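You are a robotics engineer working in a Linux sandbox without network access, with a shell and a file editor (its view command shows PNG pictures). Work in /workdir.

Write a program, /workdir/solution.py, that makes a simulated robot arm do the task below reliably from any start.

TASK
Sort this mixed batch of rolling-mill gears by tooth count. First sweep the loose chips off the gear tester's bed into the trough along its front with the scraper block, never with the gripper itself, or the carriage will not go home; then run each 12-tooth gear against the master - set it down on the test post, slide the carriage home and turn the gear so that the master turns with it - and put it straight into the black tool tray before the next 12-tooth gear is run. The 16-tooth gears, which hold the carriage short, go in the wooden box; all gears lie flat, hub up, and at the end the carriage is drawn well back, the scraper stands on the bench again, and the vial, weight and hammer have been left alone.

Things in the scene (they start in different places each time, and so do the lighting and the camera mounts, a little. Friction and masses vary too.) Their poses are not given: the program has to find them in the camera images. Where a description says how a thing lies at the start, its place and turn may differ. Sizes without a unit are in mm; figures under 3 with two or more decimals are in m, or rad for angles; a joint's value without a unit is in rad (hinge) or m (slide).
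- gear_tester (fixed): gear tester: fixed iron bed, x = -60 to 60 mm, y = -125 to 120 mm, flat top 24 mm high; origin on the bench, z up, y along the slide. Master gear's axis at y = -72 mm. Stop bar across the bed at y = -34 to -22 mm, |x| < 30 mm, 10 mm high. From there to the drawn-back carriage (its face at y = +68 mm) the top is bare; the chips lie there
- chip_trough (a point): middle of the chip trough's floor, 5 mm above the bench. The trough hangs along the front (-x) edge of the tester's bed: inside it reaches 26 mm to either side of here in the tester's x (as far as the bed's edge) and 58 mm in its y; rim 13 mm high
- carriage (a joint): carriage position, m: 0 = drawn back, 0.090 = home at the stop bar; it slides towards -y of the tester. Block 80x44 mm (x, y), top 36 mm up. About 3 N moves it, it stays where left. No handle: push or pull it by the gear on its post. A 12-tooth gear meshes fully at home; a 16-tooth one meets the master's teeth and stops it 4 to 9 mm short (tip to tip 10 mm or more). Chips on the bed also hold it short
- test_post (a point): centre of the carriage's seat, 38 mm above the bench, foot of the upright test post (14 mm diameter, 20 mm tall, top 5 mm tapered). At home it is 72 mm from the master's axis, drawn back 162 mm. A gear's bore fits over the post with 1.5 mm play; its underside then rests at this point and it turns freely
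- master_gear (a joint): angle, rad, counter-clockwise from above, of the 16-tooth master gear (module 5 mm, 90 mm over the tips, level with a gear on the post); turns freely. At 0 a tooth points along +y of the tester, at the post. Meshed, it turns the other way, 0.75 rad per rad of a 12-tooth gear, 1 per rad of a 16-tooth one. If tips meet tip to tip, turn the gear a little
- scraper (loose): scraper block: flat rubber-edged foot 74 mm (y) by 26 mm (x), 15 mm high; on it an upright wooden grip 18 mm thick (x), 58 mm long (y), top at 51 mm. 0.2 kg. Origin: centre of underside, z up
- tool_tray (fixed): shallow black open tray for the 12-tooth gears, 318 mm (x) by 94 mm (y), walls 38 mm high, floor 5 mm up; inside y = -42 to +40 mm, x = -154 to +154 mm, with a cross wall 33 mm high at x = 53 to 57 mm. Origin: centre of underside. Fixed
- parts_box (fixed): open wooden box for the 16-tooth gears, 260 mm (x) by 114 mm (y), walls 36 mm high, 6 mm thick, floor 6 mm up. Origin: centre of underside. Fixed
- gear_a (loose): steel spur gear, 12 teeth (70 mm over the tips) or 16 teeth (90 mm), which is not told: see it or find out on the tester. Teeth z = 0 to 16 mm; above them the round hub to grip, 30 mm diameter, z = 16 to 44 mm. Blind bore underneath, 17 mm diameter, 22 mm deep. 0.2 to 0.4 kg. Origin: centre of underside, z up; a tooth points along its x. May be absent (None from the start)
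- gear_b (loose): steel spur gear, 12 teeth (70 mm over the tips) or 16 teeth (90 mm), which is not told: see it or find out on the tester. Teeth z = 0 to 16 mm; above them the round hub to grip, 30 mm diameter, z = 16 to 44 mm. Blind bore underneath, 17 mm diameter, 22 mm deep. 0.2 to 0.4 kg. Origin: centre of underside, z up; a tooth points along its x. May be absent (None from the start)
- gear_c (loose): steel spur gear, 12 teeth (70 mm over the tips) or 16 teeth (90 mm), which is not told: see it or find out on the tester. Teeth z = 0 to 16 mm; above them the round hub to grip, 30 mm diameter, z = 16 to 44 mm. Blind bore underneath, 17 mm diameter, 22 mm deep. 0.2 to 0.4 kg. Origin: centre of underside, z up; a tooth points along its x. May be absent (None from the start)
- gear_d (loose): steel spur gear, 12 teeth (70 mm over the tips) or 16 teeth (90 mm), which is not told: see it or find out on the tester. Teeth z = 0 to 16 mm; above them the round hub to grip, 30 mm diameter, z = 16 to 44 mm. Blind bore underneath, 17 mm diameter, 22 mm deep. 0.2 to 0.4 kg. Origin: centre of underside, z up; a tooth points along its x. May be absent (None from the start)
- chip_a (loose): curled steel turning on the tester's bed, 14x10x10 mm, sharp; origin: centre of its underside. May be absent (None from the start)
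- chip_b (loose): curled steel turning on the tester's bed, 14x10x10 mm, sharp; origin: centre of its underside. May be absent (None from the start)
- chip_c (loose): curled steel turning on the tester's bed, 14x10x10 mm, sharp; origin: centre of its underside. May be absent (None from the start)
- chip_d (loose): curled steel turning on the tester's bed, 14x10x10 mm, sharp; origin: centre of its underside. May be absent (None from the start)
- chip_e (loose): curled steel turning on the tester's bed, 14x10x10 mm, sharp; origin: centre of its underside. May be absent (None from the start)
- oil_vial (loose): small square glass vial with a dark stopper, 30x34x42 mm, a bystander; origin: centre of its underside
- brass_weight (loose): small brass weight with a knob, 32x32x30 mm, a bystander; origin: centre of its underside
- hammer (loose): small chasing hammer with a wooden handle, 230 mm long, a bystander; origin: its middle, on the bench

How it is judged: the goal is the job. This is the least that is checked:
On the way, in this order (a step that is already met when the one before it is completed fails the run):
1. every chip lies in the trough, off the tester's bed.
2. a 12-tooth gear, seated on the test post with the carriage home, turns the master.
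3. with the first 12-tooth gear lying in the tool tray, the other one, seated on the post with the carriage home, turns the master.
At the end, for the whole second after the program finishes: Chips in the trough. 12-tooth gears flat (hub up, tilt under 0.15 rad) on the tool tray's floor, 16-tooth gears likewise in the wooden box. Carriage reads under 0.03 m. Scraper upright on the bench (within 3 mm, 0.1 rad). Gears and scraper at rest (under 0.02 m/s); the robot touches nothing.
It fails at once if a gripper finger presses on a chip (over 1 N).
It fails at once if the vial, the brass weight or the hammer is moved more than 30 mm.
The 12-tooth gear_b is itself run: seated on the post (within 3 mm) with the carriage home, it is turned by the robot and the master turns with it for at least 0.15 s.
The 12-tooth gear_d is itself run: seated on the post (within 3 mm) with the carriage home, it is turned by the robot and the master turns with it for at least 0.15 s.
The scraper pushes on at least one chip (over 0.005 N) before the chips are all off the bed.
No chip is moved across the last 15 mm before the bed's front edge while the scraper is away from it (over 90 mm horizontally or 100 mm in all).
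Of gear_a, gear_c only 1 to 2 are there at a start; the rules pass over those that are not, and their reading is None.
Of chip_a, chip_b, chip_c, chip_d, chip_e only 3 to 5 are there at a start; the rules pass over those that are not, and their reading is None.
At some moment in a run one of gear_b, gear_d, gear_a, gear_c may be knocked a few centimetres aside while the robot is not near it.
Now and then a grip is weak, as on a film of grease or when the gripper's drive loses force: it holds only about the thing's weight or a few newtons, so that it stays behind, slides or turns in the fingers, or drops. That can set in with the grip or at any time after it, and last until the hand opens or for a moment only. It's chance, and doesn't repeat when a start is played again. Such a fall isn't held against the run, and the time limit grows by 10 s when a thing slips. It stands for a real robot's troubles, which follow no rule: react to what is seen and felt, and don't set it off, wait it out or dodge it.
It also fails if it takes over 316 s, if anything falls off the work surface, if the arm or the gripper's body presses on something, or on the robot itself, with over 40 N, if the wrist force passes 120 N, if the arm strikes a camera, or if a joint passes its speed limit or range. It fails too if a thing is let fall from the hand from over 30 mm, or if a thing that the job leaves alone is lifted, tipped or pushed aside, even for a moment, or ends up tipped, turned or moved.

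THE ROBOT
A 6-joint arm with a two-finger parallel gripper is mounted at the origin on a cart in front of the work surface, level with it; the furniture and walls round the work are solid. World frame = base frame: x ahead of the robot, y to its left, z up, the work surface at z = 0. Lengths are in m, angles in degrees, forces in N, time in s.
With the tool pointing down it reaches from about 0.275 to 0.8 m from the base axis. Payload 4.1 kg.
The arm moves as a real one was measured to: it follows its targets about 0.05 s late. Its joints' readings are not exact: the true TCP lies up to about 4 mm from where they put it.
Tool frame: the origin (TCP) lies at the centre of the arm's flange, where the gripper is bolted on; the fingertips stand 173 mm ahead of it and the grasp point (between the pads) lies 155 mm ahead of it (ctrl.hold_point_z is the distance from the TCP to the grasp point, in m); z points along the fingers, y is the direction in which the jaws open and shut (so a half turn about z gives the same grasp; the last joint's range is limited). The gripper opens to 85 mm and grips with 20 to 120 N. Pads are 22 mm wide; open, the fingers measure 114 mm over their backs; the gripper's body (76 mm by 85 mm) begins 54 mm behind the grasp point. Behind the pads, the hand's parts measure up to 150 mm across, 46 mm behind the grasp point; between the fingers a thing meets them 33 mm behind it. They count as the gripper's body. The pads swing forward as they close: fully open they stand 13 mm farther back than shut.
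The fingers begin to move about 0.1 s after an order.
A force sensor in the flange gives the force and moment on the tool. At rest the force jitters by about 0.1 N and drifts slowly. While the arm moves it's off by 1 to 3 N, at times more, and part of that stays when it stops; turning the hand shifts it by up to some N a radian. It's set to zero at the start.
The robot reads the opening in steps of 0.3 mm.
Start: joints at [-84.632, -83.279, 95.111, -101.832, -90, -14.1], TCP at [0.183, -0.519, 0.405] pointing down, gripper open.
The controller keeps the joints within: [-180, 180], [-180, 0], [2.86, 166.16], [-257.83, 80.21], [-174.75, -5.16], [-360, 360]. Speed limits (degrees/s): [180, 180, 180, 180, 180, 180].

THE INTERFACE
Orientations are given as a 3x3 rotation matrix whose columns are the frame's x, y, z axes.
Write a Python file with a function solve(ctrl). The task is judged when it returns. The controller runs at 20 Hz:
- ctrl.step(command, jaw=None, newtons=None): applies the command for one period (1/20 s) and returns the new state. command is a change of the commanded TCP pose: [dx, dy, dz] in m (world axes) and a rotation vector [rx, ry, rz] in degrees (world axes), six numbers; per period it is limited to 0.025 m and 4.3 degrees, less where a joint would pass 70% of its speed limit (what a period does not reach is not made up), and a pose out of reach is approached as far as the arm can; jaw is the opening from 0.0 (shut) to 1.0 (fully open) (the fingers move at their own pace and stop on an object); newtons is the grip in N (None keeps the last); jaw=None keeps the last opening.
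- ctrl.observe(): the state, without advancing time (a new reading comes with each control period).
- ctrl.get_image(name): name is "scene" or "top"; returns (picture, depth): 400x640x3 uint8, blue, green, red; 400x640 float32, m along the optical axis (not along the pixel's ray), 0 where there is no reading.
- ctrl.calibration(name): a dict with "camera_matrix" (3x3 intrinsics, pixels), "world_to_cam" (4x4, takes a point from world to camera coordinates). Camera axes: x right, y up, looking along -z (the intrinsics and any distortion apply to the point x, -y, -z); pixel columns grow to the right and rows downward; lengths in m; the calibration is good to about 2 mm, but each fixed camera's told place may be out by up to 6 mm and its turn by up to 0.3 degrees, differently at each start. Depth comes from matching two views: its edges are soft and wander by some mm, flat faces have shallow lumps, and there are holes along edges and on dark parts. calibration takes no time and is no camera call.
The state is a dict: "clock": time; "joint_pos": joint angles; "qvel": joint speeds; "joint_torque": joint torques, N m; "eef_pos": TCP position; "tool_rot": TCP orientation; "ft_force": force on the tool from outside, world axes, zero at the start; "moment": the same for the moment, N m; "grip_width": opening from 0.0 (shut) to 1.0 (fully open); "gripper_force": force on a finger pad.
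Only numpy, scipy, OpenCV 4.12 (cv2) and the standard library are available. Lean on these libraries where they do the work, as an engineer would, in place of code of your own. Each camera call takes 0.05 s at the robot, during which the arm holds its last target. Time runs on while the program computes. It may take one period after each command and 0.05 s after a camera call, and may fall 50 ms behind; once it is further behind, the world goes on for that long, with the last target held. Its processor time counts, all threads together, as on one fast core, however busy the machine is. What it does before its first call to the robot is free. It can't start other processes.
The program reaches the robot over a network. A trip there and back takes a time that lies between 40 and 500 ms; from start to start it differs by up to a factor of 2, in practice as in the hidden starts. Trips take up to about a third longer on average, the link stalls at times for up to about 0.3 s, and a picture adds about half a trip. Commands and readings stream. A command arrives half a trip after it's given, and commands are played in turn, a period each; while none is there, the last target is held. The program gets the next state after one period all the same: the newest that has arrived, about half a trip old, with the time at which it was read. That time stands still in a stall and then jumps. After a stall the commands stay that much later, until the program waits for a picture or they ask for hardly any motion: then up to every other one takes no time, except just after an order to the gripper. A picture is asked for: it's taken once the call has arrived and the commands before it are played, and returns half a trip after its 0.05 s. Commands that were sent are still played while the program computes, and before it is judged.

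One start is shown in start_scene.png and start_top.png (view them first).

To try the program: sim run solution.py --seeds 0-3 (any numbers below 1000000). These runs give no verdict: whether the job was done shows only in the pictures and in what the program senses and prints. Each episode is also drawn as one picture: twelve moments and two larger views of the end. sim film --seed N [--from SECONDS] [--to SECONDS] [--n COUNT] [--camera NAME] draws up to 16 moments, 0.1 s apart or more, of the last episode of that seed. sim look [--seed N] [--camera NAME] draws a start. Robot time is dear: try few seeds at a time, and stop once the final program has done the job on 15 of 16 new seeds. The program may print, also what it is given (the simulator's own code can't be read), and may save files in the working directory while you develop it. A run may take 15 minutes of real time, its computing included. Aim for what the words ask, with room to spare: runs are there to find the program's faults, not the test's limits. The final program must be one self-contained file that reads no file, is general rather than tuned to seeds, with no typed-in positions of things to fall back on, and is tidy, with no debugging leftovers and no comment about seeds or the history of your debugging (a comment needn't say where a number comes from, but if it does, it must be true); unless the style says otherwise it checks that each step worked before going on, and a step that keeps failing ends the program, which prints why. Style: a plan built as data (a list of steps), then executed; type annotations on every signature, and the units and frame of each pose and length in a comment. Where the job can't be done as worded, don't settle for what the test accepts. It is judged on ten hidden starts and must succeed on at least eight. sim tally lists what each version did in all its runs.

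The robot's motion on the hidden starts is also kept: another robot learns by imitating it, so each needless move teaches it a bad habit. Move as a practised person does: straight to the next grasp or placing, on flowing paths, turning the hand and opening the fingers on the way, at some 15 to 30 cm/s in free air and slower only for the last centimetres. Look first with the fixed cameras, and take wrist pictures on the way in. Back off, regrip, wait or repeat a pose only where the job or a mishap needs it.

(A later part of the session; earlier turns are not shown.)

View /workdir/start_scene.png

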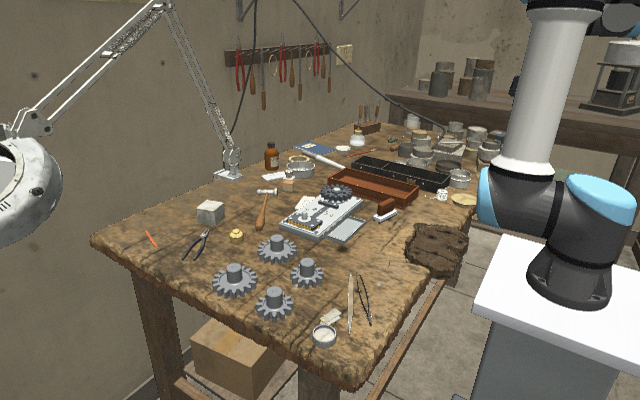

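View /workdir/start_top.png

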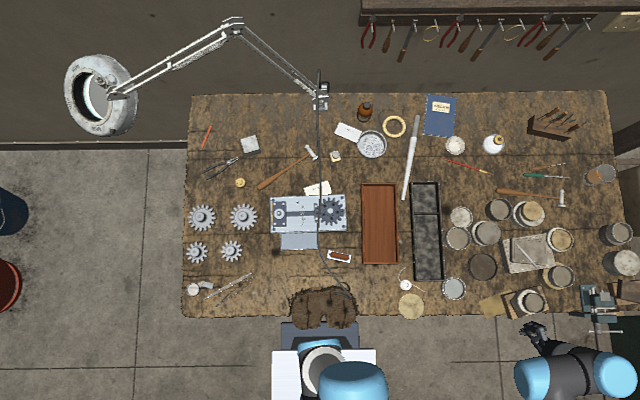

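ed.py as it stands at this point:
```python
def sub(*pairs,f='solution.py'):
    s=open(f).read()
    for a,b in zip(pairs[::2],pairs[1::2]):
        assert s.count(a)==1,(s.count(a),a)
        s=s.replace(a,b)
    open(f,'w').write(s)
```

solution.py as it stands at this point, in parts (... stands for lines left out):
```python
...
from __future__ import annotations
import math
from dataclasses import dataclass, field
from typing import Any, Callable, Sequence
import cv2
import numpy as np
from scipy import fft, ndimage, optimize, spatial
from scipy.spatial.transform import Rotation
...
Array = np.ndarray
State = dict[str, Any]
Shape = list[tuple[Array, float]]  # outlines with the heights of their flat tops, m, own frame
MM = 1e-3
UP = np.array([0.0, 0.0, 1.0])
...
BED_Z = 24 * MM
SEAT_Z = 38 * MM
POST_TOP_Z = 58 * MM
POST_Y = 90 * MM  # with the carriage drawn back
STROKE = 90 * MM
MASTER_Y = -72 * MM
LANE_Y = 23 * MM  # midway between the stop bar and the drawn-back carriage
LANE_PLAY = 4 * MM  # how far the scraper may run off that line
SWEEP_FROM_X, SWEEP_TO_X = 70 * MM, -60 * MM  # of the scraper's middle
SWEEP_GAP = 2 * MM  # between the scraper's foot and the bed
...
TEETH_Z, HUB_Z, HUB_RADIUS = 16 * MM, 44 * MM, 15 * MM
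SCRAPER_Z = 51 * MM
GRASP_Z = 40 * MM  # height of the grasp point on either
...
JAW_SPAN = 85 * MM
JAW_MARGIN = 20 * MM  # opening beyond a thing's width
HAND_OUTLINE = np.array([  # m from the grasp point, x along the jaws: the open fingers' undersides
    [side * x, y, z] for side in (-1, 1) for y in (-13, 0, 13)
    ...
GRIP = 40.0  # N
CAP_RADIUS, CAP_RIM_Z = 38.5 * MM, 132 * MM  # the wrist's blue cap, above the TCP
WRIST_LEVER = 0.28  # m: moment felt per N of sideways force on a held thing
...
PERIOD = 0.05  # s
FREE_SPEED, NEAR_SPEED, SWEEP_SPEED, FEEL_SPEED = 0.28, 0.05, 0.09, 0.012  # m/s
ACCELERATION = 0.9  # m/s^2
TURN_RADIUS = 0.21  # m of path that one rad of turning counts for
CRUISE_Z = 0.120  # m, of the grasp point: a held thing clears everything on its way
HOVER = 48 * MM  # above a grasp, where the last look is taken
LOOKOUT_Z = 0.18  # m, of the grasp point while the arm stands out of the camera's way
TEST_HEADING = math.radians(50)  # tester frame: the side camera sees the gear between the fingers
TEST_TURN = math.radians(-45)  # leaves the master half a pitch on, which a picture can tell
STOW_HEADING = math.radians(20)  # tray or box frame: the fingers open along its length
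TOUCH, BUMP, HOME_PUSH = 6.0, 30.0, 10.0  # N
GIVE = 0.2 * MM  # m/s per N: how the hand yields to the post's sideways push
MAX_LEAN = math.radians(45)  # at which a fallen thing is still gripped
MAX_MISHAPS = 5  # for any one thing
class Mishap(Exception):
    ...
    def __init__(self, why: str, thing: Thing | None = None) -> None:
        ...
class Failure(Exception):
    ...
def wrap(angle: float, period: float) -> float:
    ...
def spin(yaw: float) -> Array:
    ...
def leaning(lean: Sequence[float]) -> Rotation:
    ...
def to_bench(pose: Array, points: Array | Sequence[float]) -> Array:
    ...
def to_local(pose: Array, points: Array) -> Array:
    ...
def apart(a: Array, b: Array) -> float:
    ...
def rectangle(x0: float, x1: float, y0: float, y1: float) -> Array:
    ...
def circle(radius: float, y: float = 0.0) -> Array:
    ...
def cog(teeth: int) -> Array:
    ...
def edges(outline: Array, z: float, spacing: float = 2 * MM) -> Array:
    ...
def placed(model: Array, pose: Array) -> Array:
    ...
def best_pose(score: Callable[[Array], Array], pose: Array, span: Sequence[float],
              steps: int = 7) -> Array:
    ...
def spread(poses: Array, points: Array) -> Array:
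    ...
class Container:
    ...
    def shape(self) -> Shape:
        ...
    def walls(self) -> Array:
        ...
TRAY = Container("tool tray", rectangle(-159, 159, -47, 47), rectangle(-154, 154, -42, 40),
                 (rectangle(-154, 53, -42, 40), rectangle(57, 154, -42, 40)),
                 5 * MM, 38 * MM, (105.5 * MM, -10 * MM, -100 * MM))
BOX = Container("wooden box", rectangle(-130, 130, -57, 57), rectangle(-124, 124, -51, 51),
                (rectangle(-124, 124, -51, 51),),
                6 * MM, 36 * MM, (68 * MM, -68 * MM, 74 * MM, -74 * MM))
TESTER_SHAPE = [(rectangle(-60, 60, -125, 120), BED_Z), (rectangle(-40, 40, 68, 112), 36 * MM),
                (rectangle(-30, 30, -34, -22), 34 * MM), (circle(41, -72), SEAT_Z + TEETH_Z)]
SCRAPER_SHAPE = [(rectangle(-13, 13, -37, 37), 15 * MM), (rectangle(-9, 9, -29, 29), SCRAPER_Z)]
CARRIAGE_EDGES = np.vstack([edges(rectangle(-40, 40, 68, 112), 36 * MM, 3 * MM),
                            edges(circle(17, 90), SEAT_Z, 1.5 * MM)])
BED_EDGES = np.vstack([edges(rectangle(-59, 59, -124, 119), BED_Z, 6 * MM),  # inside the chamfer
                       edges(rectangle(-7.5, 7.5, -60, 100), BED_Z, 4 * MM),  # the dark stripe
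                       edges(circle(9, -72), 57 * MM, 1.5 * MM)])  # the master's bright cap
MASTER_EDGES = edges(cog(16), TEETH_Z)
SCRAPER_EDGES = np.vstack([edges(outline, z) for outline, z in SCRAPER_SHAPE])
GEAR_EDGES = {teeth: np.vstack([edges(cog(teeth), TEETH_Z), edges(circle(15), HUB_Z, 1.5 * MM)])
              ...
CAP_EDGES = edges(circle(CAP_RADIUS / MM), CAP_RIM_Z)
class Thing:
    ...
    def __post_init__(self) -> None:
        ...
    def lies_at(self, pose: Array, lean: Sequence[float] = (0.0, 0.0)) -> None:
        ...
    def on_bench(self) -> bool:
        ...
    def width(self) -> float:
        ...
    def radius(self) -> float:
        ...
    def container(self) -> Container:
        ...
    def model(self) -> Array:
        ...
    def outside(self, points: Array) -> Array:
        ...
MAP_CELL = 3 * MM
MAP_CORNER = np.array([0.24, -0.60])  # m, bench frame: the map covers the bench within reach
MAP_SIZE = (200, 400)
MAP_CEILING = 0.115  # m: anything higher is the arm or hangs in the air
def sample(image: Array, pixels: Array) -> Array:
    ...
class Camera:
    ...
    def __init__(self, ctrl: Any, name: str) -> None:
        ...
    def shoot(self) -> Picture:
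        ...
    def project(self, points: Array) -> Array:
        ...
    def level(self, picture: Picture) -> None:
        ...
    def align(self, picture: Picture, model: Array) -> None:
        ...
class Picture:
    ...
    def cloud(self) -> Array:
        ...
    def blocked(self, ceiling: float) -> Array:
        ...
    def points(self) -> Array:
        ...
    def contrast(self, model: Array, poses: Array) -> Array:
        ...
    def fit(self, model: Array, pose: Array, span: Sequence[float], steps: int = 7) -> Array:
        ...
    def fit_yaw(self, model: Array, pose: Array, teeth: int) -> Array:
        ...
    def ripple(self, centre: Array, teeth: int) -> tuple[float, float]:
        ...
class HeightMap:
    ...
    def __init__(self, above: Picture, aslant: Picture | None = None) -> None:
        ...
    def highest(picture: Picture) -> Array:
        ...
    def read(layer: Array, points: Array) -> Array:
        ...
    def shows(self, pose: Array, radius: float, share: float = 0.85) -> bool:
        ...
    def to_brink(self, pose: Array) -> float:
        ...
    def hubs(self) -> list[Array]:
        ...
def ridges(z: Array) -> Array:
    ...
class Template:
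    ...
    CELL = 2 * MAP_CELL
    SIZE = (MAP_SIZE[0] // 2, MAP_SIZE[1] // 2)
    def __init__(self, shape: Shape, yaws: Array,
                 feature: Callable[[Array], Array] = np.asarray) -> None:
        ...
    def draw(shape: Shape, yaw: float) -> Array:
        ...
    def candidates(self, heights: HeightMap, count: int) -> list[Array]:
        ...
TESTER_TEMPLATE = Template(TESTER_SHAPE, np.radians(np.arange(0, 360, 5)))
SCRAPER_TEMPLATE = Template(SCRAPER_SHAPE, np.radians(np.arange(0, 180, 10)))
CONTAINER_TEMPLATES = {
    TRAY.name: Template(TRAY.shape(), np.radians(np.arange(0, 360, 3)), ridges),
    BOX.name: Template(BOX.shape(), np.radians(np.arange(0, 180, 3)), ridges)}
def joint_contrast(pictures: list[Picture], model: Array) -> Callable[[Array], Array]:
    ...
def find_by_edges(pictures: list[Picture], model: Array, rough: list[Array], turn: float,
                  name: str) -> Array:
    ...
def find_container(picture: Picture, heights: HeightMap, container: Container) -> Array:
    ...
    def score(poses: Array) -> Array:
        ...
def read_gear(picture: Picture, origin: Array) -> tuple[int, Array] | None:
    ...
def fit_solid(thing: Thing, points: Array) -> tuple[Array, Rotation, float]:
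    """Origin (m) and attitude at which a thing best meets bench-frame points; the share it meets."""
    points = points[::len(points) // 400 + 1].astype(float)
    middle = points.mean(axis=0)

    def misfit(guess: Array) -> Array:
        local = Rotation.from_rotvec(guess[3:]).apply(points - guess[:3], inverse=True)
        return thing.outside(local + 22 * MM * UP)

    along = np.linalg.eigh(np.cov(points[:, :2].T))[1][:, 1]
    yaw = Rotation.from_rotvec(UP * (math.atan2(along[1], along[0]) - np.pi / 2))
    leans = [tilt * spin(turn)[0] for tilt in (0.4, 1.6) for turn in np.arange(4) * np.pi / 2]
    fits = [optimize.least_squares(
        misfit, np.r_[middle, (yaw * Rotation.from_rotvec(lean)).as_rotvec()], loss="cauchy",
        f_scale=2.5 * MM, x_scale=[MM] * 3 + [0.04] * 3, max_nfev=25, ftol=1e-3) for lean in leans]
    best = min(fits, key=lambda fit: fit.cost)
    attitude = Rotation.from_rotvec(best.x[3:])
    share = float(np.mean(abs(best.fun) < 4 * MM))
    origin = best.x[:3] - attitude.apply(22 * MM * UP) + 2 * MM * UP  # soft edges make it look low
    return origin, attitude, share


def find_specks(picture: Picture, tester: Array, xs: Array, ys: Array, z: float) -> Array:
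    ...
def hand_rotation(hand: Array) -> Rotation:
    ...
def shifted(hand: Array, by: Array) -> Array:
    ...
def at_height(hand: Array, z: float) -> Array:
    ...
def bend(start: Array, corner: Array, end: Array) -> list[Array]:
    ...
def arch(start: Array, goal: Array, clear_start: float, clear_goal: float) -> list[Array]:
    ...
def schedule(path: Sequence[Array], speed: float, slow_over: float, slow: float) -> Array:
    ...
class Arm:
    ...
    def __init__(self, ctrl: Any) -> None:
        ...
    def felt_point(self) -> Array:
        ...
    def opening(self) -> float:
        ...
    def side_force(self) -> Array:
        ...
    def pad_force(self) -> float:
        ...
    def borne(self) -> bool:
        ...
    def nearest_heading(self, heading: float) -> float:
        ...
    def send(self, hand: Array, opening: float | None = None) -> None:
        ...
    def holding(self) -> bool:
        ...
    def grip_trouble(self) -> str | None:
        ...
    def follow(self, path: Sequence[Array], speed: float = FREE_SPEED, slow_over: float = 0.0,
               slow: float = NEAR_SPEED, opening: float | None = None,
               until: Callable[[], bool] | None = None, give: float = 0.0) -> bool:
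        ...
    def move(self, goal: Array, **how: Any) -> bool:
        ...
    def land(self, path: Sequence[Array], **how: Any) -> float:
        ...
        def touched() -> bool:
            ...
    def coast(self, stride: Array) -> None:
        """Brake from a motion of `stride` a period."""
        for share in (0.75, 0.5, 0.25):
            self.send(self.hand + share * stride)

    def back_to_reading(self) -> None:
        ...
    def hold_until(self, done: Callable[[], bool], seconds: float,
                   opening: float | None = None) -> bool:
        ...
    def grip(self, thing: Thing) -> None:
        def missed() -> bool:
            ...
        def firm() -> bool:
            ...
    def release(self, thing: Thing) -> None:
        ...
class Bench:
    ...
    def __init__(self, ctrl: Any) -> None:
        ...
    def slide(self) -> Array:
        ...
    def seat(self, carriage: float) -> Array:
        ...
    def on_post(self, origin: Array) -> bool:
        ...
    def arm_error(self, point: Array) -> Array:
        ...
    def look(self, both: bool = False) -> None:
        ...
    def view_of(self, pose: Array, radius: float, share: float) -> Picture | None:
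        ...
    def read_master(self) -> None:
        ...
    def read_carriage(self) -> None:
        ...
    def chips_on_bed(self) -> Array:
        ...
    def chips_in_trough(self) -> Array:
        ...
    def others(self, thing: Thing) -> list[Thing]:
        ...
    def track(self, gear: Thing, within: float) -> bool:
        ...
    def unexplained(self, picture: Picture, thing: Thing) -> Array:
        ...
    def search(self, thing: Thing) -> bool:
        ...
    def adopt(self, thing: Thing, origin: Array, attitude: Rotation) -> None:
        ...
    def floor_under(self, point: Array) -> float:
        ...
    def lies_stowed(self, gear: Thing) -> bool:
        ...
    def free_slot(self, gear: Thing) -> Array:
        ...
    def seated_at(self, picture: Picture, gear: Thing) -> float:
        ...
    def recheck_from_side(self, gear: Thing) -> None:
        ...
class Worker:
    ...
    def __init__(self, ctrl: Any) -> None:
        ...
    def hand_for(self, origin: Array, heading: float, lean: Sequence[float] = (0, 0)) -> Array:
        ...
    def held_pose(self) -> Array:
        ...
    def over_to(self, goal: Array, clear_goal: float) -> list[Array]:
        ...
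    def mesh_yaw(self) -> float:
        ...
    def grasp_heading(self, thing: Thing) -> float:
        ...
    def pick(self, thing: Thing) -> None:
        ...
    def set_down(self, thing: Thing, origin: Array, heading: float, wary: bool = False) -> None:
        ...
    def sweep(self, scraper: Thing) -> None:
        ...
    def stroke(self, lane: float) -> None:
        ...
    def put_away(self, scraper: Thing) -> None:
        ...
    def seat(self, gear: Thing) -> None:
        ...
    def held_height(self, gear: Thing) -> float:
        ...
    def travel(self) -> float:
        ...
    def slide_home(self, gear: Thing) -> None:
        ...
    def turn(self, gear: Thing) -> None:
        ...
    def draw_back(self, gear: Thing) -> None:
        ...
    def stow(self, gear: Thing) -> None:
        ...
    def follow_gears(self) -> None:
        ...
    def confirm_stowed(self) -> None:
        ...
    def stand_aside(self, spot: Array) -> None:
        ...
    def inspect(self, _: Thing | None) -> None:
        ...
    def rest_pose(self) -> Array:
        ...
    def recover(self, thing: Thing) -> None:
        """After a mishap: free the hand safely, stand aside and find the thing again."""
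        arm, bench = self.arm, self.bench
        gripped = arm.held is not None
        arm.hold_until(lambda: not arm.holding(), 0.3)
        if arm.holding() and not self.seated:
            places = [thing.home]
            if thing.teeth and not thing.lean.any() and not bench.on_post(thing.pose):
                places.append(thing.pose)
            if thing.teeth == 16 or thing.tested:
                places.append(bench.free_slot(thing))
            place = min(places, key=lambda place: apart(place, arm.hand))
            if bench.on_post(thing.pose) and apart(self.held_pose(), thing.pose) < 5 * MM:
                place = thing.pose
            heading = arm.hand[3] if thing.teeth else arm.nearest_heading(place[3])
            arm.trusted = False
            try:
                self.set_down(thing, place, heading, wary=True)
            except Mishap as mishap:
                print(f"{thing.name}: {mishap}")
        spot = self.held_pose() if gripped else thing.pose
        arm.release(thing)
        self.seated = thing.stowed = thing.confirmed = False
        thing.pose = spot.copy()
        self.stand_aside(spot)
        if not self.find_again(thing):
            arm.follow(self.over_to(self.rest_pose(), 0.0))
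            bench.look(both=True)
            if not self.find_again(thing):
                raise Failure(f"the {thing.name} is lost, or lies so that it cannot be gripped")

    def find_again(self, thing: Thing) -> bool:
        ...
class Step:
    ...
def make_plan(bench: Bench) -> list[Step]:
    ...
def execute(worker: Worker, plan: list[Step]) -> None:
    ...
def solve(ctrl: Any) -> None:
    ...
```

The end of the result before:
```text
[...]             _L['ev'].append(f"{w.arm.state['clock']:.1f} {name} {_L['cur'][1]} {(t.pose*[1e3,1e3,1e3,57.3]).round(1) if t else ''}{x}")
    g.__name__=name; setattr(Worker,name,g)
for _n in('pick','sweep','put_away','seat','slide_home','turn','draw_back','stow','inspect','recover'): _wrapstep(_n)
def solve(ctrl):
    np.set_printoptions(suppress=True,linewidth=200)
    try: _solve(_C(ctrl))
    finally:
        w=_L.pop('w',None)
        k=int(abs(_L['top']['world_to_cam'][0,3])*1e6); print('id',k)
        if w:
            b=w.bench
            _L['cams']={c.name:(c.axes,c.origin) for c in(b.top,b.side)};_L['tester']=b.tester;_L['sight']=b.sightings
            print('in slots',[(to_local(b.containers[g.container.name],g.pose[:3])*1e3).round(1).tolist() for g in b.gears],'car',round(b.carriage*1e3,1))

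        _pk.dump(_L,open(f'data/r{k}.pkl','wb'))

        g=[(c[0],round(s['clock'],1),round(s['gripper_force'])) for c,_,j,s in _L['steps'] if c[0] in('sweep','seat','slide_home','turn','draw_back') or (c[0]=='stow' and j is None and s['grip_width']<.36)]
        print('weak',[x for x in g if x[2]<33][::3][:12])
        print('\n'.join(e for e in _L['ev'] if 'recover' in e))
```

```bash
cd /workdir && cat > p.py <<'EOF'
from ed import sub
sub('''        """Brake from a motion of `stride` a period."""
        for share in (0.75, 0.5, 0.25):
            self.send(self.hand + share * stride)
''','''        """Brake from a motion of `stride` a period. A descent is undone: the load may hang low."""
        if stride[2] < -0.5 * MM:
            self.back_to_reading()
        else:
            for share in (0.75, 0.5, 0.25):
                self.send(self.hand + share * stride)

    def ease_off(self) -> None:
        """Rise a little, if the hand or its load presses hard on something."""
        def free() -> bool:
            return bool(self.state["ft_force"][2] < 2 * TOUCH)

        for _ in range(8):
            if free():
                return
            self.send(shifted(self.hand, 2 * MM * UP))
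''',
'''        arm.hold_until(lambda: not arm.holding(), 0.3)
''','''        arm.hold_until(lambda: not arm.holding() or arm.borne(), 0.3)
        arm.ease_off()
''')
sub('''        def free() -> bool:
            return bool(self.state["ft_force"][2] < 2 * TOUCH)

        for _ in range(8):
            if free():
                return
''','''        for _ in range(8):
            if self.state["ft_force"][2] < 2 * TOUCH:
                return
''')
EOF
python p.py; tail -32 solution.py; awk 'length>100{print FILENAME": "FNR}' solution.py; python -m pyflakes solution.py 2>&1 | head
python - <<'EOF'
import ast,re
s=open('solution.py').read();t=ast.parse(s)
for n in ast.walk(t):
    if isinstance(n,ast.FunctionDef):
        if n.returns is None or any(a.annotation is None and a.arg not in('self',) for a in n.args.args): print('unannot',n.name)
        if len(re.findall(r'\b'+n.name+r'\b',s))<2: print('unused',n.name)
for n in t.body:
    if isinstance(n,ast.Assign):
        for x in ast.walk(n.targets[0]):
            if isinstance(x,ast.Name) and len(re.findall(r'\b'+x.id+r'\b',s))<2: print('unused',x.id)
EOF
grep -n -i -E "seed|debug|dbg|todo" solution.py
```

```text


def execute(worker: Worker, plan: list[Step]) -> None:
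    """Run the steps in order; after a mishap, go back to picking up the thing it befell."""
    index = 0
    while index < len(plan):
        step = plan[index]
        index += 1
        if step.thing and step.thing.stowed:
            continue
        try:
            step.action(worker, step.thing)
        except Mishap as mishap:
            thing = mishap.thing or step.thing
            if thing is None:
                raise
            print(f"{thing.name}: {mishap} (during {step.action.__name__})")
            thing.mishaps += 1
            if thing.mishaps > MAX_MISHAPS:
                raise Failure(f"the {thing.name} keeps going wrong: {mishap}") from mishap
            worker.recover(thing)
            index = next(i for i, earlier in enumerate(plan) if earlier.thing is thing)


def solve(ctrl: Any) -> None:
    try:
        worker = Worker(ctrl)
        execute(worker, make_plan(worker.bench))
    except (Failure, Mishap) as failure:
        print(f"Stopped: {failure}.")
    else:
        print("Done: bed swept, 12-tooth gears run, all gears sorted.")
solution.py: 552
unused __post_init__
```

```bash
cd /workdir && cat > p.py <<'EOF'
from ed import sub
sub('"""Origin (m) and attitude at which a thing best meets bench-frame points; the share it meets."""','"""Origin (m) and attitude at which a thing best meets bench-frame points; the share met."""')
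EOF
python p.py; awk 'length>100{print FILENAME": "FNR}' solution.py; md5sum solution.py; sim run solution.py --seeds 40-43
```

```text
8bc06a0c7c7bd846752a97eb2a24627b  solution.py
seed 40: ran (63.58 s, 0.91 s of it while the program computed)
  peaks (forces smoothed over 0.04 s; joint_speed as a share of its limit): {'wrist_N': 15.16, 'joint_speed': 0.46}
  printed:
    16-tooth gear 4: it slipped out of the fingers (during stow)
    Done: bed swept, 12-tooth gears run, all gears sorted.
seed 41: ran (67.31 s, 1.17 s of it while the program computed)
  peaks (forces smoothed over 0.04 s; joint_speed as a share of its limit): {'wrist_N': 16.52, 'joint_speed': 0.4}
  printed:
    scraper: the grip is weak (during sweep)
    Done: bed swept, 12-tooth gears run, all gears sorted.
seed 42: ran (61.53 s, 1.02 s of it while the program computed)
  peaks (forces smoothed over 0.04 s; joint_speed as a share of its limit): {'wrist_N': 19.01, 'joint_speed': 0.34}
  printed:
    12-tooth gear 1: the grip is weak (during seat)
    12-tooth gear 1: the grip is weak (during turn)
    Done: bed swept, 12-tooth gears run, all gears sorted.
seed 43: ran (51.28 s, 0.58 s of it while the program computed)
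  peaks (forces smoothed over 0.04 s; joint_speed as a share of its limit): {'wrist_N': 18.42, 'joint_speed': 0.27}
  printed:
    Done: bed swept, 12-tooth gears run, all gears sorted.
seed 40 drawn, picture: /workdir/pics/film_59_40.png
seed 41 drawn, picture: /workdir/pics/film_59_41.png
seed 42 drawn, picture: /workdir/pics/film_59_42.png
seed 43 drawn, picture: /workdir/pics/film_59_43.png
4 run
```

View /workdir/pics/film_59_42.png

View /workdir/pics/film_59_41.png

View /workdir/pics/film_59_40.png

View /workdir/pics/film_59_43.png

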